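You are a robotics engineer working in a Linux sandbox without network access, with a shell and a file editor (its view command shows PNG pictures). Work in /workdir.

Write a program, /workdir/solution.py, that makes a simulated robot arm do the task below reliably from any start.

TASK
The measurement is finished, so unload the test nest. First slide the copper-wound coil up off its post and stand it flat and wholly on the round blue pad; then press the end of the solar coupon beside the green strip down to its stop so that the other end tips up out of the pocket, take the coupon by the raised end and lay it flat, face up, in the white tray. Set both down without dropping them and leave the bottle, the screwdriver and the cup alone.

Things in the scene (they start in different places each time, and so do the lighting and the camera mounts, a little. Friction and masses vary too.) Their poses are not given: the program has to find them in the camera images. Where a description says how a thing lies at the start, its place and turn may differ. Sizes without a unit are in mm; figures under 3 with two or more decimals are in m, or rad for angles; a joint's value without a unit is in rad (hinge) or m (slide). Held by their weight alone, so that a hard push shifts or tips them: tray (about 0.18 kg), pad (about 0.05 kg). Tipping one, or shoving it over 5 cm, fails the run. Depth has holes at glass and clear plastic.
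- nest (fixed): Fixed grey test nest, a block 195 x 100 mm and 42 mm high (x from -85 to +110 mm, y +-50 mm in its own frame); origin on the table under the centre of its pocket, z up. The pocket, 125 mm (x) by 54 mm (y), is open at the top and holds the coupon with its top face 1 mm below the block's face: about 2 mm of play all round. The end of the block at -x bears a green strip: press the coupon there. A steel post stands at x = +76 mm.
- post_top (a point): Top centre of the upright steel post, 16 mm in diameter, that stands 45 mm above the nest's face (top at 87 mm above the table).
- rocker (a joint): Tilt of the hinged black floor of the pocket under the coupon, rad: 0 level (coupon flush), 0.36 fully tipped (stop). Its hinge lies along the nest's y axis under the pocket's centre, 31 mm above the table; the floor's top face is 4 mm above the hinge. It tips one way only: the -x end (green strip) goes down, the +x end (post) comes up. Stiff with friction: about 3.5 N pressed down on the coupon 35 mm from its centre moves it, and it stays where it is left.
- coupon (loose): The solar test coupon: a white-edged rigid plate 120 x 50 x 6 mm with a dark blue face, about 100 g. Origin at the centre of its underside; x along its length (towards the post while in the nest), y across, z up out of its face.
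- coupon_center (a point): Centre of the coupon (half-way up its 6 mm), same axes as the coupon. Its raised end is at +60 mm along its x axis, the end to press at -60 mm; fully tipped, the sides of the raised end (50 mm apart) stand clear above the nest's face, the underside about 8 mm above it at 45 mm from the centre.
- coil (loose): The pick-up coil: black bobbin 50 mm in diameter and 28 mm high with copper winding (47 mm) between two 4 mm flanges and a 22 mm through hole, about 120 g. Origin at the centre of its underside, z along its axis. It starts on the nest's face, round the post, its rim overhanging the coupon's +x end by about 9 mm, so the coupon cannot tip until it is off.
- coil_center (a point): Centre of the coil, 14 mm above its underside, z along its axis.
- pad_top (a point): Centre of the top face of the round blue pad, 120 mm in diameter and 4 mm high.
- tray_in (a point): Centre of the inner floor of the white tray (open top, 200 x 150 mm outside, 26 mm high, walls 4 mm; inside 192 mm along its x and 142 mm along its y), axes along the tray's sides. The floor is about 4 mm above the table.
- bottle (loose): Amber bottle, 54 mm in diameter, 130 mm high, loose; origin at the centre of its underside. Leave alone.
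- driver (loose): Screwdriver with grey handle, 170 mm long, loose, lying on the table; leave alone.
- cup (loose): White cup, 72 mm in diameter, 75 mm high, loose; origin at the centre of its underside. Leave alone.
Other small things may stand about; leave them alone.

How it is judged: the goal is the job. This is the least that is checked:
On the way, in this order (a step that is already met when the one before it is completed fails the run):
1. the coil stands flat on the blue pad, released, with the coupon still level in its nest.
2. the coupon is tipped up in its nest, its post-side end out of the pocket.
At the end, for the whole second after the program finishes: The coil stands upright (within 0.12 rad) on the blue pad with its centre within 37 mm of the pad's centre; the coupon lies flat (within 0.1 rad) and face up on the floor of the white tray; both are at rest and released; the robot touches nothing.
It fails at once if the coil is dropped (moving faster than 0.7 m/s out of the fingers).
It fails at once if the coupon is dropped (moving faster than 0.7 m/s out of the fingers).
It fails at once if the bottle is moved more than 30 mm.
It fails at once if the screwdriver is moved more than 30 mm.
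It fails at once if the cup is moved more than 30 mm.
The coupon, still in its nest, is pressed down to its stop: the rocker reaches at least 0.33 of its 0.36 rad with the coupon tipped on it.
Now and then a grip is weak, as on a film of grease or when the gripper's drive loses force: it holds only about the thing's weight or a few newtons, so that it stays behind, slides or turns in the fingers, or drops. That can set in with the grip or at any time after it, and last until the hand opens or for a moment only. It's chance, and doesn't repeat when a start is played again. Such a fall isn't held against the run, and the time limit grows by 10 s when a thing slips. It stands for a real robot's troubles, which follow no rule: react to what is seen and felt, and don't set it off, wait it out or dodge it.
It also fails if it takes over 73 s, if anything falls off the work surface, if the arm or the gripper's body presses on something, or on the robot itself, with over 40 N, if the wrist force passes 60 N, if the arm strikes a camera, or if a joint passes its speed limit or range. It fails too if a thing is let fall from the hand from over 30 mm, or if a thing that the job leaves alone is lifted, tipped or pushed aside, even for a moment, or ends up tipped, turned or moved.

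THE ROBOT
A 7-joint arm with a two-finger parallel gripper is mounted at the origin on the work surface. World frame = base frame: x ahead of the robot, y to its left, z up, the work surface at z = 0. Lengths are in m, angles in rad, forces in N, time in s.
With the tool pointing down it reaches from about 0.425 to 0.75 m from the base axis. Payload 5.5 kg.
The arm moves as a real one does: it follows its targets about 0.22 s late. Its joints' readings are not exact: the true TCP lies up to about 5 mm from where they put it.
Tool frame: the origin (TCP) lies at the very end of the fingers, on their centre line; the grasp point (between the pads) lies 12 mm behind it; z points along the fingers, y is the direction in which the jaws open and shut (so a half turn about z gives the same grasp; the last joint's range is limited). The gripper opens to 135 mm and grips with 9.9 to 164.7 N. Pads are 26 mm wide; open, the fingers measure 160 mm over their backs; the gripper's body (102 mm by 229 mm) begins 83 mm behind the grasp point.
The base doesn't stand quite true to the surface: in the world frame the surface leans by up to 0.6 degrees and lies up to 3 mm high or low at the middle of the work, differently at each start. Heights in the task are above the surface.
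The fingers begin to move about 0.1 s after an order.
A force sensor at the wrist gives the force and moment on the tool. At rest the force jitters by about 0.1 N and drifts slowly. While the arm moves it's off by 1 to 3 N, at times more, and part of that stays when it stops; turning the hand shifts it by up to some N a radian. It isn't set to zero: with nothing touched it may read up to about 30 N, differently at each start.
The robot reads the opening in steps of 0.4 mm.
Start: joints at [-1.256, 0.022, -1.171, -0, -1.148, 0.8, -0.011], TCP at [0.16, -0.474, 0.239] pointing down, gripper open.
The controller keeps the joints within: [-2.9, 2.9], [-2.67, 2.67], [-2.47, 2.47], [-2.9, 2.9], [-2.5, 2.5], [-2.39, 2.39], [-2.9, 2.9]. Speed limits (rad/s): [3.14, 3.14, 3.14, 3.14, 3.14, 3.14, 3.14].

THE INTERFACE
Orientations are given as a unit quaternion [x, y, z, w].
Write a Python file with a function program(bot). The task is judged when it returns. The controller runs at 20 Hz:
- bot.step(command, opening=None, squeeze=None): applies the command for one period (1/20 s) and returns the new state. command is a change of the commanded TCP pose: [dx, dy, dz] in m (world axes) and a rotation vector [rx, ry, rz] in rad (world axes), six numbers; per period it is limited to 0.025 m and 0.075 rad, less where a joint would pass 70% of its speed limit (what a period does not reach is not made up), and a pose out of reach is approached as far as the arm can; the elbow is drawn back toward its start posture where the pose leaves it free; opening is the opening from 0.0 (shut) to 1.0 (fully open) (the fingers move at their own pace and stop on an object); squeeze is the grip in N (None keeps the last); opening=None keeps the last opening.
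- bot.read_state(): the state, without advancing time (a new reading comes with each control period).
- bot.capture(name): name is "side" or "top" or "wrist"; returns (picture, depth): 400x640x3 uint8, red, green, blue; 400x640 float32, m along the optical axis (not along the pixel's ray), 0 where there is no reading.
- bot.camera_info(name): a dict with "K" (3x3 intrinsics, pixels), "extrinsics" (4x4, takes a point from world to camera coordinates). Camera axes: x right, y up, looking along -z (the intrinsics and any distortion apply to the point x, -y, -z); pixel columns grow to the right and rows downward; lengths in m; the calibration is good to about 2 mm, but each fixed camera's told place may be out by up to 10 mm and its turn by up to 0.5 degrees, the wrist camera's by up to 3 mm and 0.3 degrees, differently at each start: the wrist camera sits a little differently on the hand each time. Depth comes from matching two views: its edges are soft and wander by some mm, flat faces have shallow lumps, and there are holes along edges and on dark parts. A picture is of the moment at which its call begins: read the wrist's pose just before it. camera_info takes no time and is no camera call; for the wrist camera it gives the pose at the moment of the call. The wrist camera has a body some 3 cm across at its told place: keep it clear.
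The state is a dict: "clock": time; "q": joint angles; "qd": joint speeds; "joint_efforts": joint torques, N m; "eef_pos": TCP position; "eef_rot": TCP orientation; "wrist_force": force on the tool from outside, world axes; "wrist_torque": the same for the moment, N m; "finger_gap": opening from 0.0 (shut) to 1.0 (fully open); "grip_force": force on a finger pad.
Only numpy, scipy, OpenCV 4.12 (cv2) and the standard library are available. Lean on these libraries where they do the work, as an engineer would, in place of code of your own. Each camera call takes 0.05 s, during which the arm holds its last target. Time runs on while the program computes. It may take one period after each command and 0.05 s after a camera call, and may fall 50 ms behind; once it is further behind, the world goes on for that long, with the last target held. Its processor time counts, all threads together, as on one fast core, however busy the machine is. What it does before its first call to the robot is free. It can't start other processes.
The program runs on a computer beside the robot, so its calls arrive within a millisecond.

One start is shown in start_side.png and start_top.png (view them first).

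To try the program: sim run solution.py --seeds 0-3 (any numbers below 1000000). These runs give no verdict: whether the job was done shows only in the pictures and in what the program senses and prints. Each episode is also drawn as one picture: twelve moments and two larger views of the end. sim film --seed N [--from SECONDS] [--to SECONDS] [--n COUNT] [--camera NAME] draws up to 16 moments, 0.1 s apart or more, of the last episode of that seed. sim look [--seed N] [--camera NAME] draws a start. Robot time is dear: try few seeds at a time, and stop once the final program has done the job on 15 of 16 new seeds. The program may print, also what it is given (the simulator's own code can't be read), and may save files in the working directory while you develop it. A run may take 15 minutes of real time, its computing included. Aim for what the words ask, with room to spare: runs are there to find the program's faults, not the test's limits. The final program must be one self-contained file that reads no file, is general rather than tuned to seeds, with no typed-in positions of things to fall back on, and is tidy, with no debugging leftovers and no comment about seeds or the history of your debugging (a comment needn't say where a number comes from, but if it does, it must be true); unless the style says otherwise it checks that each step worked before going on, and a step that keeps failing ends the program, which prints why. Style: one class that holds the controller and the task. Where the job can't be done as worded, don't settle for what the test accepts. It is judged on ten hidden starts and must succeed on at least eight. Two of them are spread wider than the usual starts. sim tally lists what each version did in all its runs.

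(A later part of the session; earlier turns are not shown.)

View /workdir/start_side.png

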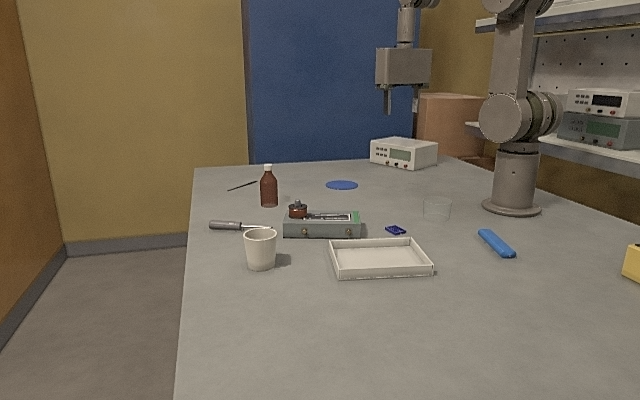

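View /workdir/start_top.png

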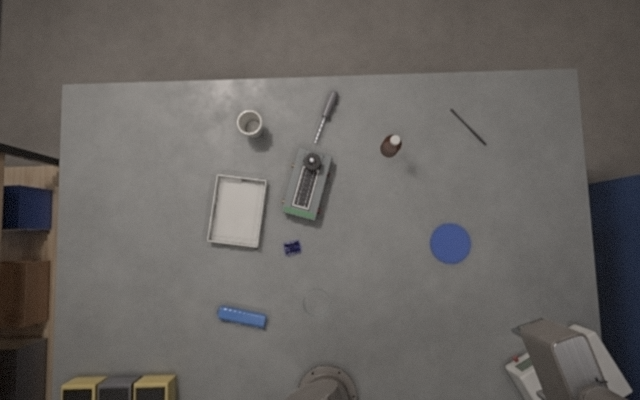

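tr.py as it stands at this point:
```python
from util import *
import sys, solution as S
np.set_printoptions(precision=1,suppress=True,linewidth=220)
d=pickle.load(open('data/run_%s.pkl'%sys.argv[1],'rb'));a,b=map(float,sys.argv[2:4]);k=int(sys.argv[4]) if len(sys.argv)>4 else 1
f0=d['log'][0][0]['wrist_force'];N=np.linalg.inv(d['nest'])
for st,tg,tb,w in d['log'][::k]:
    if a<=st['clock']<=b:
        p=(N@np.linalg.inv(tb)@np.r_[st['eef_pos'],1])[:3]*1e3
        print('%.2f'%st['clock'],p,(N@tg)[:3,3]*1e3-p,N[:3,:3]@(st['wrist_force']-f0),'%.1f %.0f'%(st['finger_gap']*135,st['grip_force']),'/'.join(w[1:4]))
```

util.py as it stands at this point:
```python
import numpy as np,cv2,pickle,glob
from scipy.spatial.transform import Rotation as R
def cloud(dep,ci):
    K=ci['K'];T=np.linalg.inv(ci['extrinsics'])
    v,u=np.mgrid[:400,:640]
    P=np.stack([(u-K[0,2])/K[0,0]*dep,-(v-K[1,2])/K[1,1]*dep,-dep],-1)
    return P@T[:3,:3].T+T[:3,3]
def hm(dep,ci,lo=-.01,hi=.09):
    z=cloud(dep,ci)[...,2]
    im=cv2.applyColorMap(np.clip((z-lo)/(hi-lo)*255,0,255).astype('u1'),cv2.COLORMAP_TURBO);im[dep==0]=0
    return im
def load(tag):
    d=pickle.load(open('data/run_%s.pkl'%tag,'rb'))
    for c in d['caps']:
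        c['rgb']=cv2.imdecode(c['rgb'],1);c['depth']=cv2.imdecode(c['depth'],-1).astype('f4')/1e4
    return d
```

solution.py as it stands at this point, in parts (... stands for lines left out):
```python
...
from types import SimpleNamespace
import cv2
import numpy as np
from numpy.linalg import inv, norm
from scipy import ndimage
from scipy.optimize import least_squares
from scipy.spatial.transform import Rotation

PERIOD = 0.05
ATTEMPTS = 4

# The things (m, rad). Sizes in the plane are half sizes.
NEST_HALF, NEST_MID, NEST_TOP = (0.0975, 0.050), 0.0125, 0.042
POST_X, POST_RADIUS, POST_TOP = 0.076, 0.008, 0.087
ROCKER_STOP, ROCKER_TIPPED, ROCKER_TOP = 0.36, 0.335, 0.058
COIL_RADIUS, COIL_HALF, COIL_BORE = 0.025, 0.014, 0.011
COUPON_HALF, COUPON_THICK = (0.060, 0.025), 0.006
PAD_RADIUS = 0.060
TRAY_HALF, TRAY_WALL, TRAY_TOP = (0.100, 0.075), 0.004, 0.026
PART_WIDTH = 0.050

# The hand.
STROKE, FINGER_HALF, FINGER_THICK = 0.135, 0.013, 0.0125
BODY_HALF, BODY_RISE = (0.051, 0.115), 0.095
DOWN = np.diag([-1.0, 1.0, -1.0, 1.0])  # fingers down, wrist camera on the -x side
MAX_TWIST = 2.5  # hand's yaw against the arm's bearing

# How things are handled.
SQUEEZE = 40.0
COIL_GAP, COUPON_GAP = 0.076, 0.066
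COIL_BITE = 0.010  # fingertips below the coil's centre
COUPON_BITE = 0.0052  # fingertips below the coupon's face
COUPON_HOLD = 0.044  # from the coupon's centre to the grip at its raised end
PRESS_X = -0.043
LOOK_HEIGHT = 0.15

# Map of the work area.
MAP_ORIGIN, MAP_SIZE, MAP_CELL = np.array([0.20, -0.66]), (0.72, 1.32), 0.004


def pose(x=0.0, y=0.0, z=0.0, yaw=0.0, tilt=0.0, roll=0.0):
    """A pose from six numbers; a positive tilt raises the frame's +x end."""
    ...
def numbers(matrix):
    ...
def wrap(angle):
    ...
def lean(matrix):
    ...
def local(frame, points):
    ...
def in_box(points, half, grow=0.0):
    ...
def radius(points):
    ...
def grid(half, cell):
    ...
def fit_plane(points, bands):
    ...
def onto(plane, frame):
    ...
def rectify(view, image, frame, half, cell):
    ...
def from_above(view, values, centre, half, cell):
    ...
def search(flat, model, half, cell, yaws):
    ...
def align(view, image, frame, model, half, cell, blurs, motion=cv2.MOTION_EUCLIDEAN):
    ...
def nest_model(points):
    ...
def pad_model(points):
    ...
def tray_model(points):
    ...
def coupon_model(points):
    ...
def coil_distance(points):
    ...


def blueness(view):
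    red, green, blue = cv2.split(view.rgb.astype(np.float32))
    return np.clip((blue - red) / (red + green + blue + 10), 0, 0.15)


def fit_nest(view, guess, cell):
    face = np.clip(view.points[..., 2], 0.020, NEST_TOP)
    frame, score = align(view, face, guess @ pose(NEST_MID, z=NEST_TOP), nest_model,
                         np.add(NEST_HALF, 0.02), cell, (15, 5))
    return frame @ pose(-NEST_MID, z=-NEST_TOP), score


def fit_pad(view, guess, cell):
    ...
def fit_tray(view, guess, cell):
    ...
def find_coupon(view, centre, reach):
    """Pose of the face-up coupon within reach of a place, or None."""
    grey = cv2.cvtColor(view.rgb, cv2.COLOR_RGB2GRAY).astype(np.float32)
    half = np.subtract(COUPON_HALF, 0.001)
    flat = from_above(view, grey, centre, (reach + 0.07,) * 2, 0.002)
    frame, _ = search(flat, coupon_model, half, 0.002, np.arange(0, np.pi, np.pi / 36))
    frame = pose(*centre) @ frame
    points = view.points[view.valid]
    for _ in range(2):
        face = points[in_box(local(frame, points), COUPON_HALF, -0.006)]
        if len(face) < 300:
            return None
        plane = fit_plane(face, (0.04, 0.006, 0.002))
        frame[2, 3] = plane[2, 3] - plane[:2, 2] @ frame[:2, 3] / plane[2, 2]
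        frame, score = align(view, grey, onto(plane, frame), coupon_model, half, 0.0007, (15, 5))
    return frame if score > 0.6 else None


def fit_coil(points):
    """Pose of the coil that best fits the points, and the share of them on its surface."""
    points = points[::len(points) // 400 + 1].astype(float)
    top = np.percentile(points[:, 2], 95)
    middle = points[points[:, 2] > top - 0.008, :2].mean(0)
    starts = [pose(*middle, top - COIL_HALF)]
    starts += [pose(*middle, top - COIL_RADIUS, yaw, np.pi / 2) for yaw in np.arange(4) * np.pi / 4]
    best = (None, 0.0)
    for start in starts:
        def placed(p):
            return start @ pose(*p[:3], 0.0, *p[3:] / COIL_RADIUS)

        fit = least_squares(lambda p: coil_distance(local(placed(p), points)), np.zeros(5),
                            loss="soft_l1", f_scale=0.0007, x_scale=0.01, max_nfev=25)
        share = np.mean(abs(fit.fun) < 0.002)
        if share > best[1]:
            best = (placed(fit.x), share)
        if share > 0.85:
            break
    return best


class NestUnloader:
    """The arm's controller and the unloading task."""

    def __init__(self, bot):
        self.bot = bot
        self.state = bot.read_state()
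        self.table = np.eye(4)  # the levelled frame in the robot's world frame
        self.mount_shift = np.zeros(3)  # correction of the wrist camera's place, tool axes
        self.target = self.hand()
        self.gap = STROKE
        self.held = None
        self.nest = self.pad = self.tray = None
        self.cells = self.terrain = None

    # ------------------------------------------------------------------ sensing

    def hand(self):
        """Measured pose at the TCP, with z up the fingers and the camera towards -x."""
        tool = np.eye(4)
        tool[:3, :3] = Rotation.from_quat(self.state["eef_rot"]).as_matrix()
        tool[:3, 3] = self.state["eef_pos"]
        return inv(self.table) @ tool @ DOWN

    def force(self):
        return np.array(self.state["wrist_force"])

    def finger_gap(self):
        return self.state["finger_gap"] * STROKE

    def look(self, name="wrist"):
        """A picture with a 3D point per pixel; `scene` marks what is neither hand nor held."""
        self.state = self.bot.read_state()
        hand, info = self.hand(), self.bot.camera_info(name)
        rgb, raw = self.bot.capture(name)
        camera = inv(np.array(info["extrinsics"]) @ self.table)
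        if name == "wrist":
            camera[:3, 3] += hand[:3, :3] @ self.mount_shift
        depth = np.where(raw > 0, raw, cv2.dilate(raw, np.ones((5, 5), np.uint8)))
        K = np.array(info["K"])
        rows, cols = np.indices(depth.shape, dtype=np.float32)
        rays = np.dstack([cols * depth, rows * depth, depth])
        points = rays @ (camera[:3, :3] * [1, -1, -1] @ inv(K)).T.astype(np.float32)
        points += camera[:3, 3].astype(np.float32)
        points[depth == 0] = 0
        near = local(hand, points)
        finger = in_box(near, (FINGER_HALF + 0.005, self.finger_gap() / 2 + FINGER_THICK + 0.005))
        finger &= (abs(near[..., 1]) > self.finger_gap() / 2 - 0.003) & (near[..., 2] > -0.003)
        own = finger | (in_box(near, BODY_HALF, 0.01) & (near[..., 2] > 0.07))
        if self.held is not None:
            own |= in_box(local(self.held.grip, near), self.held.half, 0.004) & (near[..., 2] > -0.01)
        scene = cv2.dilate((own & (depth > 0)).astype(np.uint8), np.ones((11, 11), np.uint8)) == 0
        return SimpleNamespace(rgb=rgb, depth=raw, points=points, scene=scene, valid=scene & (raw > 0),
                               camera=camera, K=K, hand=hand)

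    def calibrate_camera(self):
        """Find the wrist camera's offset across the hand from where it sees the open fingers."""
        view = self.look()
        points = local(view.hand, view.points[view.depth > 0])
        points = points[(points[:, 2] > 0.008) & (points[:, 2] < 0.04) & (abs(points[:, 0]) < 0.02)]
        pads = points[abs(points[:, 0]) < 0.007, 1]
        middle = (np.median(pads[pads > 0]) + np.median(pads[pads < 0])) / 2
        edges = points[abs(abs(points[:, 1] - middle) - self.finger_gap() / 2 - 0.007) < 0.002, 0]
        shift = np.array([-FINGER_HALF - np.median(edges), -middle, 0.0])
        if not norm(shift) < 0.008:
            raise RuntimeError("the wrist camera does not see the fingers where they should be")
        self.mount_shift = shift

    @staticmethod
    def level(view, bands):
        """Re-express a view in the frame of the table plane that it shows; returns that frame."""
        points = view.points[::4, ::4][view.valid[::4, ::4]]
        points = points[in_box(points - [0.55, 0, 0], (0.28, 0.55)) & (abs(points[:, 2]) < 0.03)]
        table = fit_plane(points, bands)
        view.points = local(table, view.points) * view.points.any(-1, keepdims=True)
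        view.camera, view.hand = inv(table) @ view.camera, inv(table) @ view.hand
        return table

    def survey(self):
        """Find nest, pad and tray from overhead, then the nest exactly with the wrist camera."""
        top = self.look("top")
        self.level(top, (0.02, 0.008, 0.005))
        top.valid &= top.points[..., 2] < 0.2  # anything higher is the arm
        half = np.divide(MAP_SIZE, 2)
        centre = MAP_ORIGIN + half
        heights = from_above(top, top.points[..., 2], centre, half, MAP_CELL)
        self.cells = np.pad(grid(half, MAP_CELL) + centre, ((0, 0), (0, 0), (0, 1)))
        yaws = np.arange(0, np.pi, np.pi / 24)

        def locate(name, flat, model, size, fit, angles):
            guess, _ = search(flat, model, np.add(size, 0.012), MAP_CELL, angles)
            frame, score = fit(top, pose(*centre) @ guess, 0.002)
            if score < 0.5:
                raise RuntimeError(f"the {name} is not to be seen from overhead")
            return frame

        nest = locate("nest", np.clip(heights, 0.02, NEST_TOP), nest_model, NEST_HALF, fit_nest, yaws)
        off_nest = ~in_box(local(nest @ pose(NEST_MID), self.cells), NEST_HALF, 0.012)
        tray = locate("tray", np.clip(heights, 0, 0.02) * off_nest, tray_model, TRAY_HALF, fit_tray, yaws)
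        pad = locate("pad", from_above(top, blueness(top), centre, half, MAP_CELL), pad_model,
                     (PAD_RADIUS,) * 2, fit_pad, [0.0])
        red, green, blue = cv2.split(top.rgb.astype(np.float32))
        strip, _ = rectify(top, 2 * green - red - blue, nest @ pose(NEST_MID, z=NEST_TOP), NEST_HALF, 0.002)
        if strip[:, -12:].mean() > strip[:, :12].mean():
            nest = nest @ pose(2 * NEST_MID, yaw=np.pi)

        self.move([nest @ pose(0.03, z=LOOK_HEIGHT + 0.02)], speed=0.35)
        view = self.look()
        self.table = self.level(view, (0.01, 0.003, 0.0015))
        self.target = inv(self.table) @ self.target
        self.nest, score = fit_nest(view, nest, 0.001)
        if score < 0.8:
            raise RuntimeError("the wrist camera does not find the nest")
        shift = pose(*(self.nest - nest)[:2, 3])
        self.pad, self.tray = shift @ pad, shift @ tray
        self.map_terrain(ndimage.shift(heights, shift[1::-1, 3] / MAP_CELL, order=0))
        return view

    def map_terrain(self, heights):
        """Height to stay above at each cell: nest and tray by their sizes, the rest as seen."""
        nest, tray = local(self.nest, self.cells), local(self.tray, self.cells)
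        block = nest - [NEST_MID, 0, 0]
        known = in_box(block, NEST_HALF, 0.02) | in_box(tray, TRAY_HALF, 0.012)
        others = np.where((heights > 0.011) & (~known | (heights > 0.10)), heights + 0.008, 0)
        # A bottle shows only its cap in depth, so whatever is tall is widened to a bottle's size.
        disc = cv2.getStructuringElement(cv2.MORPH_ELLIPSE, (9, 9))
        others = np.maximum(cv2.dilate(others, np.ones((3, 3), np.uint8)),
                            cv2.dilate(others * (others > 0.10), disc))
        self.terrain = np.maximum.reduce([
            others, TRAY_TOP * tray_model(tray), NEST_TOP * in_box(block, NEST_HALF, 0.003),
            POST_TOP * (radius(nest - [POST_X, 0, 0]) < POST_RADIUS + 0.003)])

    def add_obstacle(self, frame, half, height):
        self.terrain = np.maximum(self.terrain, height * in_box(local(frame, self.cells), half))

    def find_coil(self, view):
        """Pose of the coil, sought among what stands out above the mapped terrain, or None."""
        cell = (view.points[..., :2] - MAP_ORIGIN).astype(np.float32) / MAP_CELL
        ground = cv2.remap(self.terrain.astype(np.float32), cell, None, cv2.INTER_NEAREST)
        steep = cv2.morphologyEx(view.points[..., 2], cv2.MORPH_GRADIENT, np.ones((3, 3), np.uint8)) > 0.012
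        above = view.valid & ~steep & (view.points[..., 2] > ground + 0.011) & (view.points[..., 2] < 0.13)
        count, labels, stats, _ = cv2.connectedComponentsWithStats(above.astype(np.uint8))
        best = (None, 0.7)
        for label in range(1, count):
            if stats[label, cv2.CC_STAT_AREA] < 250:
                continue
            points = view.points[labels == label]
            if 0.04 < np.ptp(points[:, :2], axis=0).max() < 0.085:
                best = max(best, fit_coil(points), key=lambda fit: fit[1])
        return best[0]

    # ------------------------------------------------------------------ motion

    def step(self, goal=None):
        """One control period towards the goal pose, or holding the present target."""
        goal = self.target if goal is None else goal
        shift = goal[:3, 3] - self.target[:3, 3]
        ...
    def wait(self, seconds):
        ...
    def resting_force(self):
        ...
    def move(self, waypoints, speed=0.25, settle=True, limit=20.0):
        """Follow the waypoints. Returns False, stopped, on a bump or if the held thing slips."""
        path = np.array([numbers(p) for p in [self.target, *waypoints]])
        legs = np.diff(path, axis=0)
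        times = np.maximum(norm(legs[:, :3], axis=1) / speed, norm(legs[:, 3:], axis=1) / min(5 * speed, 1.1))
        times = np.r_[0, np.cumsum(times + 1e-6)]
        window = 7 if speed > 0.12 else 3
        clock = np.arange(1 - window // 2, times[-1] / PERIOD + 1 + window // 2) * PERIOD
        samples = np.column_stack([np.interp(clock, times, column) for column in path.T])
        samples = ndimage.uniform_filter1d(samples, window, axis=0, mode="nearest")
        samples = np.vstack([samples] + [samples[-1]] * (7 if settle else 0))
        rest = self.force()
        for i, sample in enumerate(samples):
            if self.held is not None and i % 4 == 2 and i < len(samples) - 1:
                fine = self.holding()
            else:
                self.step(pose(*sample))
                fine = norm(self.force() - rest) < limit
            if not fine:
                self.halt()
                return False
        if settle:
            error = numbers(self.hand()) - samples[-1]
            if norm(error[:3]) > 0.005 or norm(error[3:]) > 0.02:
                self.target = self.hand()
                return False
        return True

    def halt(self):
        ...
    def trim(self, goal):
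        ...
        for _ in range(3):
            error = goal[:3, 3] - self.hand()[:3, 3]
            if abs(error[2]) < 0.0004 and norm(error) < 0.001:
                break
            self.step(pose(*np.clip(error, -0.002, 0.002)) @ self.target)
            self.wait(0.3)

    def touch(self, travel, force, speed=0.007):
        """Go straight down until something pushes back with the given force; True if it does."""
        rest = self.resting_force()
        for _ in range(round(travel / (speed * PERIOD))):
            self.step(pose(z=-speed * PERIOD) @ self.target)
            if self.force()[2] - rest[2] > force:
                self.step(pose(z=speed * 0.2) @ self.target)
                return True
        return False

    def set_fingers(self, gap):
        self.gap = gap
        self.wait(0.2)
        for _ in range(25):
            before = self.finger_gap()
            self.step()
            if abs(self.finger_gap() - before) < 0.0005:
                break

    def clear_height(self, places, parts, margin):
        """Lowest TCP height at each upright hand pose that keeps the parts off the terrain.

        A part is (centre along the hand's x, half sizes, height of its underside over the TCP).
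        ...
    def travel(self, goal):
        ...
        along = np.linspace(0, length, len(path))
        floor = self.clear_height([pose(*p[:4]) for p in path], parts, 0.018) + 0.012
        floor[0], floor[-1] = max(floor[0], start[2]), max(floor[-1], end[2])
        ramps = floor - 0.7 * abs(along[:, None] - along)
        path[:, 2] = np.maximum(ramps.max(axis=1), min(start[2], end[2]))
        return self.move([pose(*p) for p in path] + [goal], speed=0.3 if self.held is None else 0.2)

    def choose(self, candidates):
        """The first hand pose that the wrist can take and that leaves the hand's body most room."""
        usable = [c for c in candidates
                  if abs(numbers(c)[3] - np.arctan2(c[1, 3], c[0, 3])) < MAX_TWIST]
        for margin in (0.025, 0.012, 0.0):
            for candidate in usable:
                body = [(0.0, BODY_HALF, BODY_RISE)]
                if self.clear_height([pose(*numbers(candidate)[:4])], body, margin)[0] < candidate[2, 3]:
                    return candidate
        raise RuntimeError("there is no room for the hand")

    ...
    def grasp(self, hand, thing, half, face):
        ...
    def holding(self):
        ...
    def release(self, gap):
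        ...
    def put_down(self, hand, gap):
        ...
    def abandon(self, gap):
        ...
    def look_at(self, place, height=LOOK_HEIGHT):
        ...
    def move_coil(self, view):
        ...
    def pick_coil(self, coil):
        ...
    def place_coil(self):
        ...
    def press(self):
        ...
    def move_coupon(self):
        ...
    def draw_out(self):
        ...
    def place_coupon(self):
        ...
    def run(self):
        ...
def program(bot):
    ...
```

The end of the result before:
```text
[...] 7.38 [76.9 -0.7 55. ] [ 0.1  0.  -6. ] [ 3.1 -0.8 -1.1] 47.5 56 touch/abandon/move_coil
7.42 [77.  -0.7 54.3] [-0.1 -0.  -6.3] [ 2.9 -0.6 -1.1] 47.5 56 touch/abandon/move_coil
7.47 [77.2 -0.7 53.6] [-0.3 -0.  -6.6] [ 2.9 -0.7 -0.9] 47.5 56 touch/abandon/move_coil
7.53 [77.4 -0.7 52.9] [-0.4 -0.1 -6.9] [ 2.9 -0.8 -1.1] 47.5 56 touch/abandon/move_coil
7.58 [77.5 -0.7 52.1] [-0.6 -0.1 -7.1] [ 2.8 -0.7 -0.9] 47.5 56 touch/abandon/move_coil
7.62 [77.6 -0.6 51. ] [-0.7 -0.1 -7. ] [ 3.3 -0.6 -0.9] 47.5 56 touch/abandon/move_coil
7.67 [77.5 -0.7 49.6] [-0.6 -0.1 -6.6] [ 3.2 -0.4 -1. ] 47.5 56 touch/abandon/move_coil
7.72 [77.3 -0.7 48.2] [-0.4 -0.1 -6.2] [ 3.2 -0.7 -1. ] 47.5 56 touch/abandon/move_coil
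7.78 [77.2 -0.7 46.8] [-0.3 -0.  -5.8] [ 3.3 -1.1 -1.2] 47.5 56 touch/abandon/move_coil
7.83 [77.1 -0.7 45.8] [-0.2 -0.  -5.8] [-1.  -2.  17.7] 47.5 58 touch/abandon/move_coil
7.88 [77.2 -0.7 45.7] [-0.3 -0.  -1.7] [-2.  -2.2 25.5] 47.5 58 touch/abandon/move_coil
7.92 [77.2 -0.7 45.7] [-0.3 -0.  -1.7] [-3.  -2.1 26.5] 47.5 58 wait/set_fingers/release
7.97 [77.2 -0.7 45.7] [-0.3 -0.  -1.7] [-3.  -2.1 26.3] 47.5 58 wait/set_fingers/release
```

```bash
cd /workdir; for t in 491_077 609_062 428_056; do python3 tr.py $t 5 13 | awk '/set_fingers\/grasp/{l=$0} /pick_coil\/move_coil/&&!/travel/{if(l){print l;l=""}; if(n++%4==0)print} /put_down/&&/touch/{print}' | cut -c1-100; echo; done; python3 -c "
from util import *
d=load('486_045');e=load('491_077')
I=[c['rgb'] for c in d['caps'] if c['where'][1]=='grasp'][:1]+[c['rgb'] for c in e['caps'] if c['where'][1] in('grasp','move_coupon')]
cv2.imwrite('m.png',np.vstack([np.hstack([cv2.resize(i[40:320,200:440,::-1],None,fx=2,fy=2) for i in I[:4]])]))"
```

View /workdir/m.png

```text
6.34 [75.5  0.6 45.7] [-0.1  0.3 -0.5] [-0.2  1.1 -0.2] 47.5 40 set_fingers/grasp/pick_coil
6.44 [75.5  0.6 45.7] [-0.1  0.3  0.5] [-0.2  1.1 -0. ] 47.5 40 move/pick_coil/move_coil
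6.69 [75.5  0.6 45.8] [-0.1  0.3 14.4] [-0.4  0.9 -1.3] 48.3 12 move/pick_coil/move_coil
6.99 [75.1  0.7 61.7] [ 0.2  0.2 16.5] [-0.1  0.7 -0.9] 47.9 40 move/pick_coil/move_coil
7.24 [75.7  1.  79.5] [-0.3 -0.1 13.7] [-0.1  0.9 -1.3] 47.9 40 move/pick_coil/move_coil
7.49 [75.6  1.1 94.5] [-0.2 -0.3  5.7] [-0.2  1.3 -1. ] 47.9 40 move/pick_coil/move_coil
7.79 [ 75.3   1.1 100.2] [ 0.  -0.3  0. ] [-0.4  1.4 -1.5] 47.9 40 move/pick_coil/move_coil
10.84 [-38.3 227.6  10.3] [-0.1  0.3 -1. ] [-0.6  1.2 -1.4] 47.9 40 resting_force/touch/put_down
10.89 [-38.3 227.6  10.2] [-0.1  0.3 -0.9] [-0.5  1.3 -1.2] 47.9 40 resting_force/touch/put_down
10.94 [-38.3 227.6  10.1] [-0.1  0.3 -0.8] [-0.5  1.3 -1.4] 47.9 40 resting_force/touch/put_down
10.99 [-38.3 227.6  10. ] [-0.1  0.3 -1.1] [-0.3  1.2 -1.4] 47.9 40 touch/put_down/place_coil
11.04 [-38.3 227.6   9.9] [-0.1  0.3 -1.4] [-0.5  1.3 -1.3] 47.9 40 touch/put_down/place_coil
11.09 [-38.3 227.6   9.8] [-0.1  0.3 -1.6] [-0.5  1.3 -1.2] 47.9 40 touch/put_down/place_coil
11.14 [-38.3 227.6   9.6] [-0.1  0.3 -1.8] [-0.5  1.4 -1.4] 47.9 40 touch/put_down/place_coil
11.19 [-38.3 227.6   9.3] [-0.1  0.3 -1.8] [-0.5  1.3 -1.1] 47.9 40 touch/put_down/place_coil
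11.24 [-38.3 227.6   9.1] [-0.1  0.3 -1.9] [-0.6  1.3 -1.1] 47.9 40 touch/put_down/place_coil
11.29 [-38.3 227.6   8.7] [-0.1  0.3 -1.9] [-0.7  1.6 -1. ] 47.9 40 touch/put_down/place_coil
11.34 [-38.3 227.6   8.6] [-0.1  0.3 -2.1] [-2.   0.5  4.8] 47.9 40 touch/put_down/place_coil
11.39 [-38.3 227.6   8.5] [-0.1  0.3 -0.7] [-2.5  0.3  8.5] 47.9 40 touch/put_down/place_coil

6.62 [74.9 -0.3 45.1] [ 0.   0.7 -0.3] [2.1 5.8 9.2] 47.9 40 set_fingers/grasp/pick_coil
6.72 [74.9 -0.3 45.1] [0.  0.7 0.7] [2.1 5.9 9.1] 47.9 40 move/pick_coil/move_coil
6.97 [74.5 -0.3 45.2] [ 0.4  0.7 14.6] [ 2.3  4.8 -1.3] 47.9 40 move/pick_coil/move_coil
7.27 [73.7 -0.1 59.2] [ 1.2  0.5 18.6] [ 2.1  4.  -1.2] 47.9 40 move/pick_coil/move_coil
7.52 [74.8 -0.3 77.9] [ 0.2  0.6 14.9] [ 2.   4.6 -1.1] 47.9 40 move/pick_coil/move_coil
7.77 [75.  -0.3 94. ] [-0.1  0.6  6.2] [ 2.2  4.1 -0.4] 47.9 40 move/pick_coil/move_coil
8.07 [ 74.8  -0.2 100.1] [0.1 0.6 0.1] [ 2.2  4.8 -1.2] 47.9 40 move/pick_coil/move_coil
12.27 [-168.  -415.    10.6] [ 1.2  1.4 -1. ] [ 2.4  3.2 -1.4] 47.9 40 resting_force/touch/put_down
12.32 [-168.  -415.    10.5] [ 1.1  1.4 -0.9] [ 2.4  3.  -1.3] 47.9 40 resting_force/touch/put_down
12.37 [-167.9 -415.    10.4] [ 1.1  1.4 -0.8] [ 2.3  3.  -1.3] 47.9 40 resting_force/touch/put_down
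12.42 [-167.9 -415.    10.4] [ 1.1  1.5 -1.1] [ 2.3  2.9 -1. ] 47.9 40 touch/put_down/place_coil
12.47 [-167.9 -415.1   10.3] [ 1.1  1.5 -1.5] [ 2.3  3.1 -1. ] 47.9 40 touch/put_down/place_coil
12.52 [-167.9 -415.1   10.3] [ 1.   1.5 -1.7] [ 2.2  3.2 -0.8] 47.9 40 touch/put_down/place_coil
12.57 [-167.9 -415.1   10.2] [ 1.   1.5 -2. ] [ 2.4  3.1 -0.9] 47.9 40 touch/put_down/place_coil
12.62 [-167.8 -415.1   10. ] [ 1.   1.5 -2.2] [ 2.4  3.2 -0.9] 47.9 40 touch/put_down/place_coil
12.67 [-167.8 -415.1    9.8] [ 1.   1.6 -2.3] [2.2 3.3 0.2] 47.9 40 touch/put_down/place_coil
12.72 [-167.9 -415.     9.2] [ 1.1  1.4 -2.1] [ 2.   2.9 -0.8] 47.9 40 touch/put_down/place_coil
12.77 [-168.  -414.8    8.6] [ 1.2  1.2 -1.9] [ 1.7  2.9 -1. ] 47.9 40 touch/put_down/place_coil
12.82 [-167.8 -414.6    8.2] [ 1.   1.  -1.8] [ 2.5  3.1 -1.3] 47.9 40 touch/put_down/place_coil
12.87 [-167.7 -414.3    7.8] [ 0.8  0.7 -1.8] [ 2.6  3.1 -1.4] 47.9 40 touch/put_down/place_coil
12.92 [-167.5 -414.2    7.5] [ 0.7  0.6 -1.8] [ 2.7  3.1 -1.2] 47.9 40 touch/put_down/place_coil
12.97 [-167.5 -414.1    7.2] [ 0.6  0.5 -1.8] [2.3 3.1 1.2] 47.9 40 touch/put_down/place_coil

6.24 [76.8 -0.1 46. ] [-0.2  0.2 -0.4] [-1.4  0.2 -0.6] 47.9 46 set_fingers/grasp/pick_coil
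6.34 [76.8 -0.1 46. ] [-0.2  0.2  0.6] [-1.3  0.3 -0.7] 47.9 47 move/pick_coil/move_coil
6.59 [76.8 -0.1 46. ] [-0.2  0.2 14.5] [-1.2  0.4 -1.5] 47.9 47 move/pick_coil/move_coil
6.89 [76.5  0.  63.1] [ 0.2  0.  15.5] [-1.4  0.3 -1.8] 47.9 47 move/pick_coil/move_coil
7.14 [76.9 -0.1 80.2] [-0.3  0.1 13.4] [-0.9  0.3 -2.5] 47.9 47 move/pick_coil/move_coil
7.39 [76.9 -0.  94.9] [-0.2  0.1  5.3] [-1.9  0.5 -1.5] 47.9 47 move/pick_coil/move_coil
7.69 [ 76.7   0.  100.2] [ 0.  0. -0.] [-1.5  0.4 -1.4] 47.9 47 move/pick_coil/move_coil
10.94 [   9.1 -287.2   12. ] [ 0.   0.3 -1.2] [-1.2  0.6 -1.2] 47.9 47 resting_force/touch/put_down
10.99 [   9.1 -287.2   11.8] [ 0.   0.3 -1. ] [-1.1  0.6 -1.3] 47.9 47 resting_force/touch/put_down
11.04 [   9.2 -287.3   11.7] [ 0.   0.3 -0.9] [-1.2  0.6 -1.3] 47.9 47 resting_force/touch/put_down
11.09 [   9.2 -287.3   11.6] [-0.   0.4 -1.1] [-1.2  0.6 -1.5] 47.9 47 touch/put_down/place_coil
11.14 [   9.2 -287.3   11.5] [-0.   0.4 -1.4] [-1.1  0.5 -1.4] 47.9 47 touch/put_down/place_coil
11.19 [   9.2 -287.3   11.4] [-0.1  0.4 -1.6] [-1.   0.8 -1.2] 47.9 47 touch/put_down/place_coil
11.24 [   9.2 -287.3   11.2] [-0.   0.4 -1.8] [-1.3  0.7 -1.3] 47.9 47 touch/put_down/place_coil
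11.29 [   9.2 -287.3   10.9] [-0.   0.4 -1.9] [-1.4  0.7 -1.6] 47.9 47 touch/put_down/place_coil
11.34 [   9.1 -287.2   10.6] [ 0.   0.3 -1.9] [-1.2  0.5 -1.4] 47.9 47 touch/put_down/place_coil
11.39 [   9.1 -287.2   10.3] [ 0.1  0.3 -1.9] [-1.3  0.5 -1.4] 47.9 47 touch/put_down/place_coil
11.44 [   9.  -287.1   10. ] [ 0.1  0.2 -2. ] [-1.4  0.8 -1.6] 47.9 47 touch/put_down/place_coil
11.49 [   9.  -287.1    9.6] [ 0.2  0.2 -2. ] [-1.5  0.7 -1.6] 47.9 47 touch/put_down/place_coil
11.54 [   8.9 -287.     9.3] [ 0.3  0.1 -2. ] [-1.4  0.7 -1.5] 47.9 47 touch/put_down/place_coil
11.59 [   8.9 -287.     8.9] [ 0.3  0.1 -1.9] [-1.7  0.9 -1.6] 47.9 47 touch/put_down/place_coil
11.64 [   9.1 -287.2    8.6] [ 0.1  0.3 -2. ] [-1.2  0.5 -1.5] 47.9 47 touch/put_down/place_coil
11.69 [   9.2 -287.3    8.3] [-0.1  0.4 -2. ] [-1.1  0.7 -1.5] 47.9 47 touch/put_down/place_coil
11.74 [   9.2 -287.3    7.9] [-0.   0.4 -2. ] [-1.1  0.8 -1.7] 47.9 47 touch/put_down/place_coil
11.79 [   9.2 -287.3    7.6] [ 0.   0.4 -2. ] [-1.5  0.6 -1.5] 47.9 47 touch/put_down/place_coil
11.84 [   9.2 -287.3    7.5] [-0.   0.4 -2.3] [-1.4  2.2  4.7] 47.9 46 touch/put_down/place_coil
11.89 [   9.2 -287.3    7.4] [-0.   0.4 -0.8] [-1.6  3.2  8.4] 47.9 46 touch/put_down/place_coil
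```

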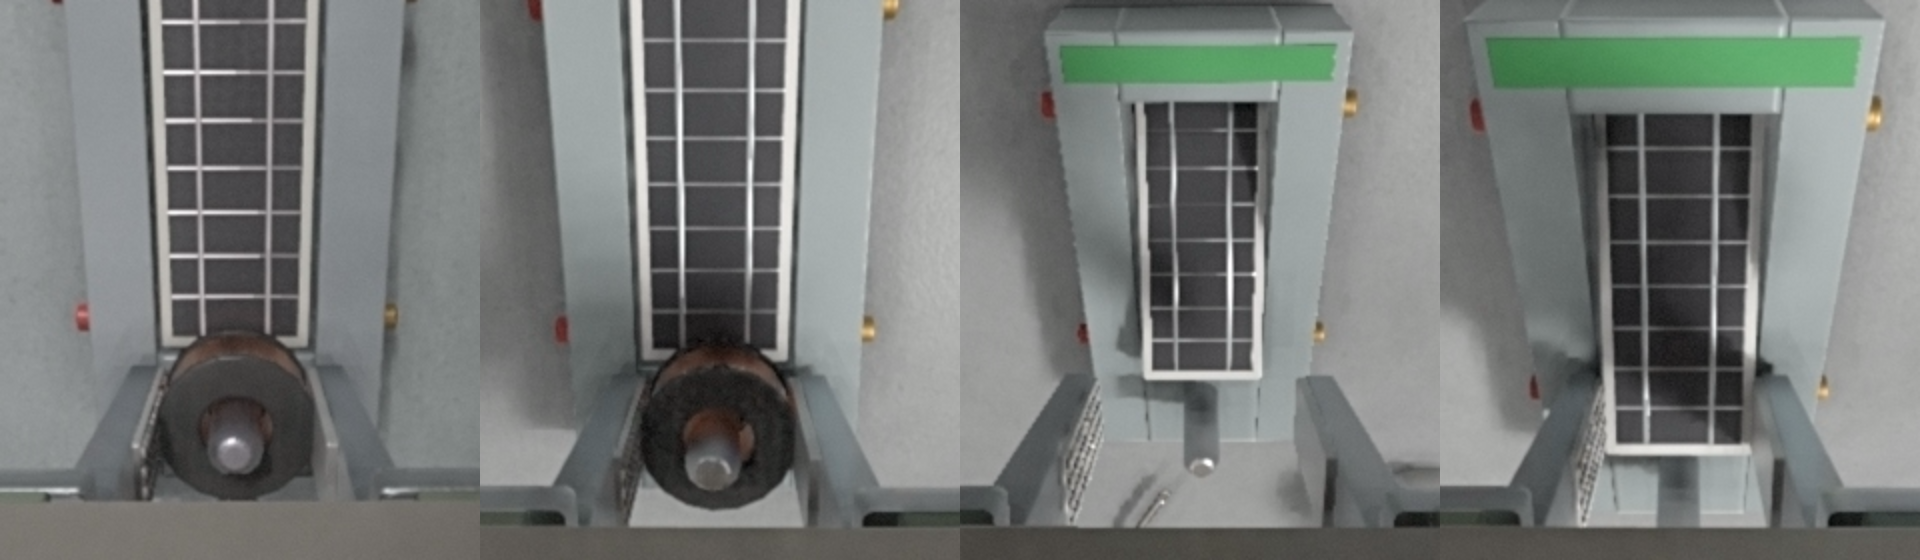

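```bash
cd /workdir; python3 - <<'E'
s=open('solution.py').read()
def rep(a,b,n=1):
    global s
    assert s.count(a)>=1,a
    s=s.replace(a,b)
rep("PART_WIDTH = 0.050\n","")
rep("""COIL_GAP, COUPON_GAP = 0.076, 0.066
""","""FINGER_ROOM = 0.009  # between each pad and the thing, on the way in and out
""")
rep("COUPON_BITE = 0.0052  # fingertips below the coupon's face\n","")
rep("COUPON_HOLD = 0.044","COUPON_HOLD = 0.046")
rep("LOOK_HEIGHT = 0.15\n","")
rep("z=LOOK_HEIGHT + 0.02","z=0.17")
rep("ROCKER_TOP = 0.36, 0.335, 0.058","ROCKER_TOP = 0.36, 0.34, 0.058")
# coupon finder ignores what is in front of the face
rep("""        frame, score = align(view, grey, onto(plane, frame), coupon_model, half, 0.0007, (15, 5))
""","""        unhidden = SimpleNamespace(camera=view.camera, K=view.K,
                                   scene=view.scene & (local(plane, view.points)[..., 2] < 0.004))
        frame, score = align(unhidden, grey, onto(plane, frame), coupon_model, half, 0.0007, (15, 5))
""")
rep("""def fit_nest(""","""def solid(view):
    \"\"\"Mask of the valid pixels that are not smeared over an edge in depth.\"\"\"
    steps = cv2.morphologyEx(view.points[..., 2], cv2.MORPH_GRADIENT, np.ones((3, 3), np.uint8))
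    return view.valid & (steps < 0.007)


def fit_nest(""")
a=s.index("        steep = cv2.morph");b=s.index("    # ------------------------------------------------------------------ motion")
s=s[:a]+'''        above = view.valid & (view.points[..., 2] > ground + 0.011) & (view.points[..., 2] < 0.13)
        count, labels, stats, _ = cv2.connectedComponentsWithStats(above.astype(np.uint8))
        labels[~solid(view)] = 0
        grey = cv2.cvtColor(view.rgb, cv2.COLOR_RGB2GRAY)
        best = (None, 0.7)
        for label in np.flatnonzero(stats[:, cv2.CC_STAT_AREA] > 250)[1:]:
            blob = labels == label
            points = view.points[blob]
            if (len(points) > 200 and 0.04 < np.ptp(points[:, :2], axis=0).max() < 0.085
                    and np.percentile(grey[blob], 30) < np.median(grey[view.valid])):
                best = max(best, fit_coil(points), key=lambda fit: fit[1])
        return best[0]

'''+s[b:]
rep("count, labels, stats, _ = cv2.conn","_, labels, stats, _ = cv2.conn")
rep("        rest = self.force()\n        for i, sample","        rest = self.force() if self.held is None else self.held.rest\n        for i, sample")
a=s.index("    def touch(");b=s.index("    def set_fingers")
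s=s[:a]+'''    def touch(self, travel, force, speed=0.007):
        """Go straight down until something pushes back with the given force.

        Returns the height at which the contact began, or None if there was none within the travel.
        """
        rest = self.resting_force()
        began = None
        for _ in range(round(travel / (speed * PERIOD))):
            self.step(pose(z=-speed * PERIOD) @ self.target)
            push = self.force()[2] - rest[2]
            if push < 1.5 or began is None:
                began = self.hand()[2, 3]
            if push > force:
                self.step(pose(z=speed * 0.2) @ self.target)
                return began
        return None

'''+s[b:]
a=s.index("    def choose(")
s=s[:a]+'''    def choose(self, candidates, view=None):
        """The first hand pose that the wrist can take and that leaves the hand most room.

        Candidates are (hand pose, width held). Given a view, the fingers must be free in it too.
        """
        points = np.empty((0, 3)) if view is None else view.points[solid(view)]
        points = points[radius(points - candidates[0][0][:3, 3]) < 0.22][::2]
        for margin in (0.025, 0.012, 0.0):
            for hand, width in candidates:
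                x, y, z, yaw, _, _ = numbers(hand)
                if abs(yaw - np.arctan2(y, x)) > MAX_TWIST or lean(hand) > MAX_LEAN:
                    continue
                if self.clear_height([pose(x, y, z, yaw)], [(0.0, BODY_HALF, BODY_RISE)], margin)[0] > z:
                    continue
                near = local(hand, points)
                fingers = in_box(near, (FINGER_HALF, open_for(width) / 2 + FINGER_THICK), 0.002)
                fingers &= (abs(near[:, 1]) > width / 2 + 0.004) & (near[:, 2] > 0.002)
                body = in_box(near, BODY_HALF, 0.005) & (near[:, 2] > BODY_RISE - 0.008)
                if np.count_nonzero(fingers | body) < 10:
                    return hand, width
        raise RuntimeError("there is no room for the hand")

    # ------------------------------------------------------------------ gripping

    def hover(self, hand, width):
        """Bring the opened fingers in line with a grip, a little way above it."""
        self.gap = open_for(width)
        return self.travel(hand @ pose(z=0.055))

    def grasp(self, hand, width, thing, half):
        """Close on the thing (its pose and half sizes) at the given hand pose."""
        if not (self.move([hand @ pose(z=0.008)], speed=0.1, settle=False, limit=10.0)
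                and self.move([hand], speed=0.03, limit=8.0)):
            return False
        self.trim(hand)
        rest = self.resting_force()
        self.set_fingers(width + 0.004)
        self.set_fingers(0.0)
        for _ in range(25):
            sideways = (self.force() - rest) @ hand[:3, 1]
            if abs(sideways) < 3.0:
                break
            self.step(self.target @ pose(y=np.clip(1e-5 * sideways, -2e-4, 2e-4)))
        if abs(self.finger_gap() - width) > 0.005:
            return False
        view = self.look()
        pixels = (view.depth > 0) & (abs(local(thing, view.points)) < np.add(half, [-0.004, -0.004, 0.003])).all(-1)
        pixels &= local(thing, view.points)[..., 2] > half[2] - 0.003
        grip = inv(view.hand) @ thing
        grip[1, 3] = 0.0
        self.held = SimpleNamespace(grip=grip, width=width, half=abs(grip[:2, :3]) @ half, rest=rest,
                                    pixels=pixels, depth=view.depth[pixels])
        return True

    def holding(self):
        """Whether the held thing still sits in the fingers as it was gripped."""
        depth = self.bot.capture("wrist")[1][self.held.pixels]
        moved = abs(depth - self.held.depth)[depth > 0]
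        return self.finger_gap() > self.held.width - 0.007 and moved.size > 0 and np.median(moved) < 0.003

    def release(self, width):
        """Open the fingers and draw them up clear of the thing."""
        self.held = None
        self.set_fingers(open_for(width))
        self.move([self.target @ pose(z=0.035)], speed=0.1, settle=False, limit=40.0)

    def put_down(self, hand):
        """Lower the held thing, which would stand on its support at this hand pose, and let go."""
        self.held.rest = self.force()
        if not self.move([pose(z=0.004) @ hand], speed=0.07, limit=8.0) or self.touch(0.012, 4.0) is None:
            return False
        self.release(self.held.width)
        return True

    def abandon(self, width):
        """After a slip or a bump: lower whatever is still held onto what is below, and let go."""
        print(f"{self.state['clock']:.1f} s: slip or bump; setting down and looking again")
        self.held = None
        if self.gap == 0 and self.finger_gap() > width - 0.015:
            self.touch(self.target[2, 3], 4.0, speed=0.02)
        self.release(width)

    # ------------------------------------------------------------------ the task

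    def seek(self, name, find):
        """Look for a thing under the hand, then further round. Returns its pose and the view."""
        x, y, _, yaw, _, _ = numbers(self.target)
        bearing, reach = np.arctan2(y, x), np.hypot(x, y)
        stands = [pose(x, y, 0.11, yaw) @ pose(0.02)]
        stands += [pose(yaw=bearing + turn) @ pose(r, z=0.18)
                   for r, turn in ((np.clip(reach, 0.5, 0.7), 0), (0.76, 0), (0.45, 0), (0.6, -0.4), (0.6, 0.4))]
        for stand in stands:
            self.travel(stand)
            view = self.look()
            thing = find(view)
            if thing is not None:
                return thing, view
        raise RuntimeError(f"the {name} is not to be found")

    def move_coil(self, view):
        coil = self.find_coil(view)
        if coil is None:
            coil, view = self.seek("coil", self.find_coil)
        for _ in range(ATTEMPTS):
            if not (self.pick_coil(coil, view) and self.place_coil()):
                self.abandon(2 * COIL_RADIUS)
            coil, view = self.seek("coil", self.find_coil)
            self.refind_pad(view)
            print("coil", numbers(inv(self.pad) @ coil).round(4))
            if lean(coil) < 0.08 and coil[2, 3] < 0.025 and norm((coil - self.pad)[:2, 3]) < 0.028:
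                self.add_obstacle(pose(*coil[:2, 3]), (COIL_RADIUS,) * 2, coil[2, 3] + COIL_HALF)
                return
        raise RuntimeError("the coil could not be stood on the pad")

    def pick_coil(self, coil, view):
        post = self.nest @ pose(POST_X)
        if lean(coil) < 0.08:
            coil = pose(*coil[:3, 3])
        coil = onto(coil, pose(*coil[:3, 3], numbers(self.target)[3]))
        on_post = norm((coil - post)[:2, 3]) < 0.008
        turns = sorted(np.arange(-6, 7) * np.pi / 12, key=abs)
        hand, width = self.choose([(coil @ pose(z=-COIL_BITE, yaw=t), 2 * COIL_RADIUS) for t in turns], view)
        if on_post:
            hand = hand @ pose(y=local(hand, post[:3, 3] + [0, 0, hand[2, 3]])[1])
        coil = onto(coil, hand)
        if not (self.hover(hand, width) and self.grasp(hand, width, coil, (COIL_RADIUS, COIL_RADIUS, COIL_HALF))):
            return False
        rise = POST_TOP + 0.010 + COIL_HALF - coil[2, 3] if on_post else 0.025
        return self.move([pose(z=rise) @ self.target], speed=0.06)

    def refind_pad(self, view):
        pad, score = fit_pad(view, self.pad, 0.0015)
        if score > 0.6 and norm((pad - self.pad)[:2, 3]) < 0.025:
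            self.pad = pad

    def place_coil(self):
        x, y = self.pad[:2, 3]
        yaw = (numbers(self.target)[3] + np.arctan2(y, x)) / 2
        turns = sorted(np.arange(-6, 7) * np.pi / 12, key=abs)
        hand, _ = self.choose([(pose(x, y, SUPPORT + COIL_HALF, yaw + t) @ inv(self.held.grip), self.held.width)
                               for t in turns])
        if not self.travel(pose(z=0.03) @ hand):
            return False
        view = self.look()
        self.refind_pad(view)
        points = view.points[view.valid]
        top = points[radius(points - self.pad[:3, 3]) < PAD_RADIUS - 0.008, 2]
        if len(top) < 100:
            return False
        return self.put_down(pose(*(self.pad[:2, 3] - [x, y]), np.median(top) - SUPPORT) @ hand)

    def press(self):
        """Press the coupon's end by the green strip down to the stop with the shut fingers.

        The first touch also shows how far the wrist camera is out along the fingers.
        """
        self.gap = 0.0
        above = self.nest @ pose(PRESS_X, z=NEST_TOP + 0.03)
        if not self.travel(above):
            raise RuntimeError("the hand did not get to the coupon's end")
        view = self.look()
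        points = local(self.nest, view.points[view.valid])
        border = in_box(points - [PRESS_X, 0, 0], (0.038, 0.045)) & ~in_box(points, (0.066, 0.031))
        face = np.median(points[border, 2]) - 0.001
        self.move([self.nest @ pose(PRESS_X, z=face + 0.006)], speed=0.07, limit=8.0)
        began = self.touch(0.028, 12.0)
        if began is not None:
            self.wait(0.3)
            print("press", face, began, self.hand()[2, 3])
            if abs(began - face) < 0.005 and began - self.hand()[2, 3] > 0.008:
                self.mount_shift[2] += began - face
        self.move([pose(z=0.015) @ above], speed=0.1, settle=False, limit=45.0)
        if began is None:
            raise RuntimeError("the coupon's end met no stop")
        self.add_obstacle(self.nest @ pose(0.04), (0.02, 0.027), ROCKER_TOP)

    def tip_coupon(self):
        """Press until the coupon is seen fully tipped; returns its pose and the view."""
        tipped = self.nest @ pose(z=NEST_TOP - 0.002, tilt=ROCKER_STOP)
        for _ in range(3):
            self.press()
            self.hover(tipped @ pose(COUPON_HOLD - 0.005, z=-COUPON_THICK), 2 * COUPON_HALF[1])
            view = self.look()
            coupon = find_coupon(view, self.nest[:2, 3], 0.02)
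            print("coupon", coupon is not None and numbers(inv(self.nest) @ coupon).round(4))
            if coupon is not None and lean(coupon) > ROCKER_TIPPED:
                return coupon, view
        raise RuntimeError("the coupon does not tip up to its stop")

    def in_pocket(self, coupon):
        return (abs(local(self.nest, coupon[:3, 3]) - [-0.003, 0, 0.04]) < [0.009, 0.005, 0.005]).all()

    def move_coupon(self):
        coupon, view = self.tip_coupon()
        for _ in range(ATTEMPTS):
            hand, width = self.choose(self.coupon_grips(coupon), view)
            if not (self.pick_coupon(coupon, hand, width) and self.place_coupon()):
                self.abandon(width)
            coupon, view = self.seek("coupon", lambda seen: find_coupon(seen, seen.hand[:2, 3], 0.2))
            self.refind_tray(view)
            print("end", numbers(inv(self.tray) @ coupon).round(4))
            corners = np.array([(x, y, 0, 1) for x in (-1, 1) for y in (-1, 1)]) * [*COUPON_HALF, 1, 1]
            if (lean(coupon) < 0.05 and coupon[2, 3] < 0.018
                    and in_box(corners @ (inv(self.tray) @ coupon).T, TRAY_HALF).all()):
                return
            if self.in_pocket(coupon) and lean(coupon) < ROCKER_TIPPED:
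                coupon, view = self.tip_coupon()
        raise RuntimeError("the coupon could not be laid in the tray")

    def coupon_grips(self, coupon):
        """Grips in order of preference: in the pocket only its raised end, elsewhere any that fits."""
        length, width = np.multiply(COUPON_HALF, 2)
        if coupon[:2, 0] @ self.nest[:2, 0] < 0:
            coupon = coupon @ pose(yaw=np.pi)
        under = coupon @ pose(z=-COUPON_THICK)
        if self.in_pocket(coupon):
            return [(under @ pose(COUPON_HOLD), width)]
        sides = [(under @ pose(x * COUPON_HOLD, yaw=yaw), width)
                 for yaw in (0, np.pi) for x in (0, 0.5, -0.5, 1, -1)]
        ends = [(under @ pose(y=y, yaw=yaw), length) for y in (0, 0.012, -0.012) for yaw in (np.pi / 2, -np.pi / 2)]
        return sides + ends

    def pick_coupon(self, coupon, hand, width):
        if norm((self.target - hand @ pose(z=0.055))[:3, 3]) > 0.015 or self.gap != open_for(width):
            if not self.hover(hand, width):
                return False
            closer = find_coupon(self.look(), coupon[:2, 3], 0.02)
            if closer is not None:
                closer = closer @ pose(yaw=np.pi * (closer[:3, 0] @ coupon[:3, 0] < 0))
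                coupon, hand = closer, closer @ inv(coupon) @ hand
        if not self.grasp(hand, width, coupon, (*COUPON_HALF, 0.0)):
            return False
        if not self.in_pocket(coupon):
            return self.move([pose(z=0.025) @ self.target], speed=0.06)
        # Out between the pocket's end wall and the post, then level, back from the post and aside.
        x = local(self.nest, coupon[:3, 3])[0]
        shifts = [self.nest[:3, :3] @ shift for shift in ((0.001, 0, 0.005), (0.001 - x, 0, 0.016), (0.001 - x, 0, 0.034))]
        if not self.move([pose(*shift) @ self.target for shift in shifts], speed=0.06, settle=False, limit=25.0):
            return False
        side = np.sign(local(self.nest, self.tray[:3, 3])[1])
        height = ROCKER_TOP + 0.013
        return self.move([self.nest @ pose(COUPON_HOLD - 0.012, 0, height),
                          self.nest @ pose(COUPON_HOLD - 0.03, 0.06 * side, height)], speed=0.14, settle=False)

    def refind_tray(self, view):
        tray, score = fit_tray(view, self.tray, 0.0015)
        print("tray", round(score, 2), numbers(inv(self.tray) @ tray).round(4))
        if score > 0.6 and norm((tray - self.tray)[:2, 3]) < 0.03:
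            self.tray = tray

    def place_coupon(self):
        yaw = numbers(self.target @ self.held.grip)[3]
        shifts = (0, -0.018, 0.018) if self.held.width < 2 * COUPON_HALF[0] else (0, -0.008, 0.008)
        spots = [pose(x, y, yaw=turn + flip)
                 for x in shifts for y in (0, -0.012, 0.012) for turn in (0, -0.2, 0.2) for flip in (0, np.pi)]
        spots.sort(key=lambda s: 30 * norm(s[:2, 3]) + 2 * abs(s[1, 0]) + abs(wrap(numbers(self.tray @ s)[3] - yaw)))
        lay = pose(z=SUPPORT + COUPON_THICK) @ inv(self.held.grip)
        hand, _ = self.choose([(self.tray @ spot @ lay, self.held.width) for spot in spots])
        in_tray = inv(self.tray) @ hand
        if not self.travel(pose(z=0.036) @ hand):
            return False
        view = self.look()
        self.refind_tray(view)
        points = view.points[view.valid]
        points = points[in_box(local(self.tray, points), TRAY_HALF, -0.016)]
        if len(points) < 300:
            return False
        floor = fit_plane(points, (0.004, 0.002))
        return self.put_down(onto(floor, self.tray) @ pose(z=-SUPPORT) @ in_tray)

    def run(self):
        try:
            self.calibrate_camera()
            self.move_coil(self.survey())
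            self.move_coupon()
            print(f"done after {self.state['clock']:.1f} s")
        except RuntimeError as reason:
            print(f"stopped after {self.state['clock']:.1f} s: {reason}")


def program(bot):
    NestUnloader(bot).run()
'''
rep("def lean(",'''def open_for(width):
    return min(width + 2 * FINGER_ROOM, STROKE)


def lean(''')
rep("MAX_TWIST = 2.5  # hand's yaw against the arm's bearing\n","MAX_TWIST = 2.5  # hand's yaw against the arm's bearing\nMAX_LEAN = 0.8\n")
rep("\n\n# The hand.","\nSUPPORT = 0.004  # height of the pad's top and of the tray's floor\n\n# The hand.")
open('solution.py','w').write(s)
E
cat solution.py harness.txt > dev.py; sim run dev.py --seeds 1-6
```

```text
seed 1: ran (42.0 s, 0.75 s of it while the program computed)
  peaks (forces smoothed over 0.04 s; joint_speed as a share of its limit): {'wrist_N': 18.43, 'joint_speed': 0.44}
  printed:
    coil [-0.0013 -0.0017  0.0173  0.      0.0009 -0.0001]
    press 0.0405359 0.03873618524667491 0.02721649331233398
    coupon [-0.0075 -0.0007  0.0372 -0.0052  0.3602 -0.0056]
    26.7 s: slip or bump; setting down and looking again
    tray 0.93 [-0.0066 -0.0074  0.      0.0285 -0.      0.    ]
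    end [ 0.0221 -0.2499  0.0372  0.2488  0.3479  0.0043]
    tray 0.92 [ 0.0027  0.0018  0.     -0.0051 -0.      0.    ]
    tray 0.89 [ 0.0016  0.008   0.      0.0307 -0.      0.    ]
    end [-0.0003 -0.0009  0.0075 -0.0037 -0.0018 -0.005 ]
    done after 40.1 s
    log 609_062
seed 2: ran (33.87 s, 0.57 s of it while the program computed)
  peaks (forces smoothed over 0.04 s; joint_speed as a share of its limit): {'wrist_N': 18.84, 'joint_speed': 0.28}
  printed:
    coil [-0.0036 -0.0031  0.0164  0.     -0.0078 -0.0047]
    press 0.040782187 0.040395345657134034 0.028724175357445446
    coupon [-0.0077  0.      0.0384  3.1393 -0.3605  0.0048]
    tray 0.97 [-0.0004 -0.0019  0.      0.0039 -0.      0.    ]
    tray 0.88 [ 0.0009  0.0081  0.      0.0278 -0.      0.    ]
    end [ 0.001  -0.0011  0.0106 -0.007   0.0006  0.0022]
    done after 32.1 s
    log 491_077
seed 3: ran (34.43 s, 0.68 s of it while the program computed)
  peaks (forces smoothed over 0.04 s; joint_speed as a share of its limit): {'wrist_N': 21.11, 'joint_speed': 0.29}
  printed:
    coil [-0.0036 -0.      0.0179  0.     -0.0006  0.0078]
    press 0.041991238 0.04159807720226075 0.0296199183095022
    coupon [-0.0068 -0.0008  0.0401 -0.0041  0.3618 -0.001 ]
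    tray 0.98 [-0.0033 -0.0039  0.      0.008  -0.      0.    ]
    tray 0.89 [ 0.0011  0.0066  0.      0.0285 -0.      0.    ]
    end [-0.0018 -0.0004  0.0095 -0.0028 -0.0009 -0.0024]
    done after 32.6 s
    log 428_056
seed 4: ran (33.04 s, 0.64 s of it while the program computed)
  peaks (forces smoothed over 0.04 s; joint_speed as a share of its limit): {'wrist_N': 20.53, 'joint_speed': 0.27}
  printed:
    coil [-0.0018  0.0002  0.0175  0.     -0.0001  0.0021]
    press 0.04096247 0.04301254345398527 0.03144044894454259
    coupon [-7.2000e-03 -7.0000e-04  4.1400e-02 -3.1428e+00 -3.6160e-01  2.2000e-03]
    tray 0.98 [ 0.004  -0.0004  0.      0.0255 -0.      0.    ]
    tray 0.86 [-0.0024 -0.0079  0.      0.0219 -0.      0.    ]
    end [ 0.0017  0.0009  0.0117 -0.0076  0.0002  0.0002]
    done after 31.2 s
    log 486_045
seed 5: ran (34.3 s, 0.6 s of it while the program computed)
  peaks (forces smoothed over 0.04 s; joint_speed as a share of its limit): {'wrist_N': 17.24, 'joint_speed': 0.27}
  printed:
    coil [-0.0007  0.0012  0.0173  0.      0.0075  0.0042]
    press 0.042045284 0.04479547932730945 0.03283836569623049
    coupon [-0.0068 -0.0007  0.0431 -0.0069  0.3605  0.    ]
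    tray 0.92 [-0.0026 -0.004   0.      0.0164 -0.      0.    ]
    tray 0.8 [ 0.0032  0.0078  0.      0.0256 -0.      0.    ]
    end [-0.0023 -0.0011  0.0133 -0.0045  0.0047  0.0048]
    done after 32.5 s
    log 592_012
seed 6: ran (43.85 s, 1.1 s of it while the program computed)
  peaks (forces smoothed over 0.04 s; joint_speed as a share of its limit): {'wrist_N': 17.78, 'joint_speed': 0.38}
  printed:
    coil [-0.0028 -0.0018  0.0174  0.      0.0005  0.0065]
    press 0.04088137 0.038034296599466194 0.026276037760655267
    coupon [-6.9000e-03 -2.0000e-04  3.6300e-02 -3.1441e+00 -3.6020e-01  3.8000e-03]
    25.7 s: slip or bump; setting down and looking again
    tray 0.94 [ 0.0056  0.0037  0.      0.0072 -0.      0.    ]
    end [ 0.1755  0.423   0.0366  2.6896 -0.357   0.0054]
    tray 0.89 [-0.0038 -0.0049  0.     -0.0018 -0.      0.    ]
    tray 0.9 [ 0.002   0.0064  0.      0.0196 -0.      0.    ]
    end [-0.0007 -0.0003  0.0058  0.0005  0.0055  0.0044]
    done after 42.0 s
    log 481_082
seed 1 drawn, picture: /workdir/pics/film_16_1.png
seed 2 drawn, picture: /workdir/pics/film_16_2.png
seed 3 drawn, picture: /workdir/pics/film_16_3.png
seed 4 drawn, picture: /workdir/pics/film_16_4.png
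seed 5 drawn, picture: /workdir/pics/film_16_5.png
seed 6 drawn, picture: /workdir/pics/film_16_6.png
6 run
```

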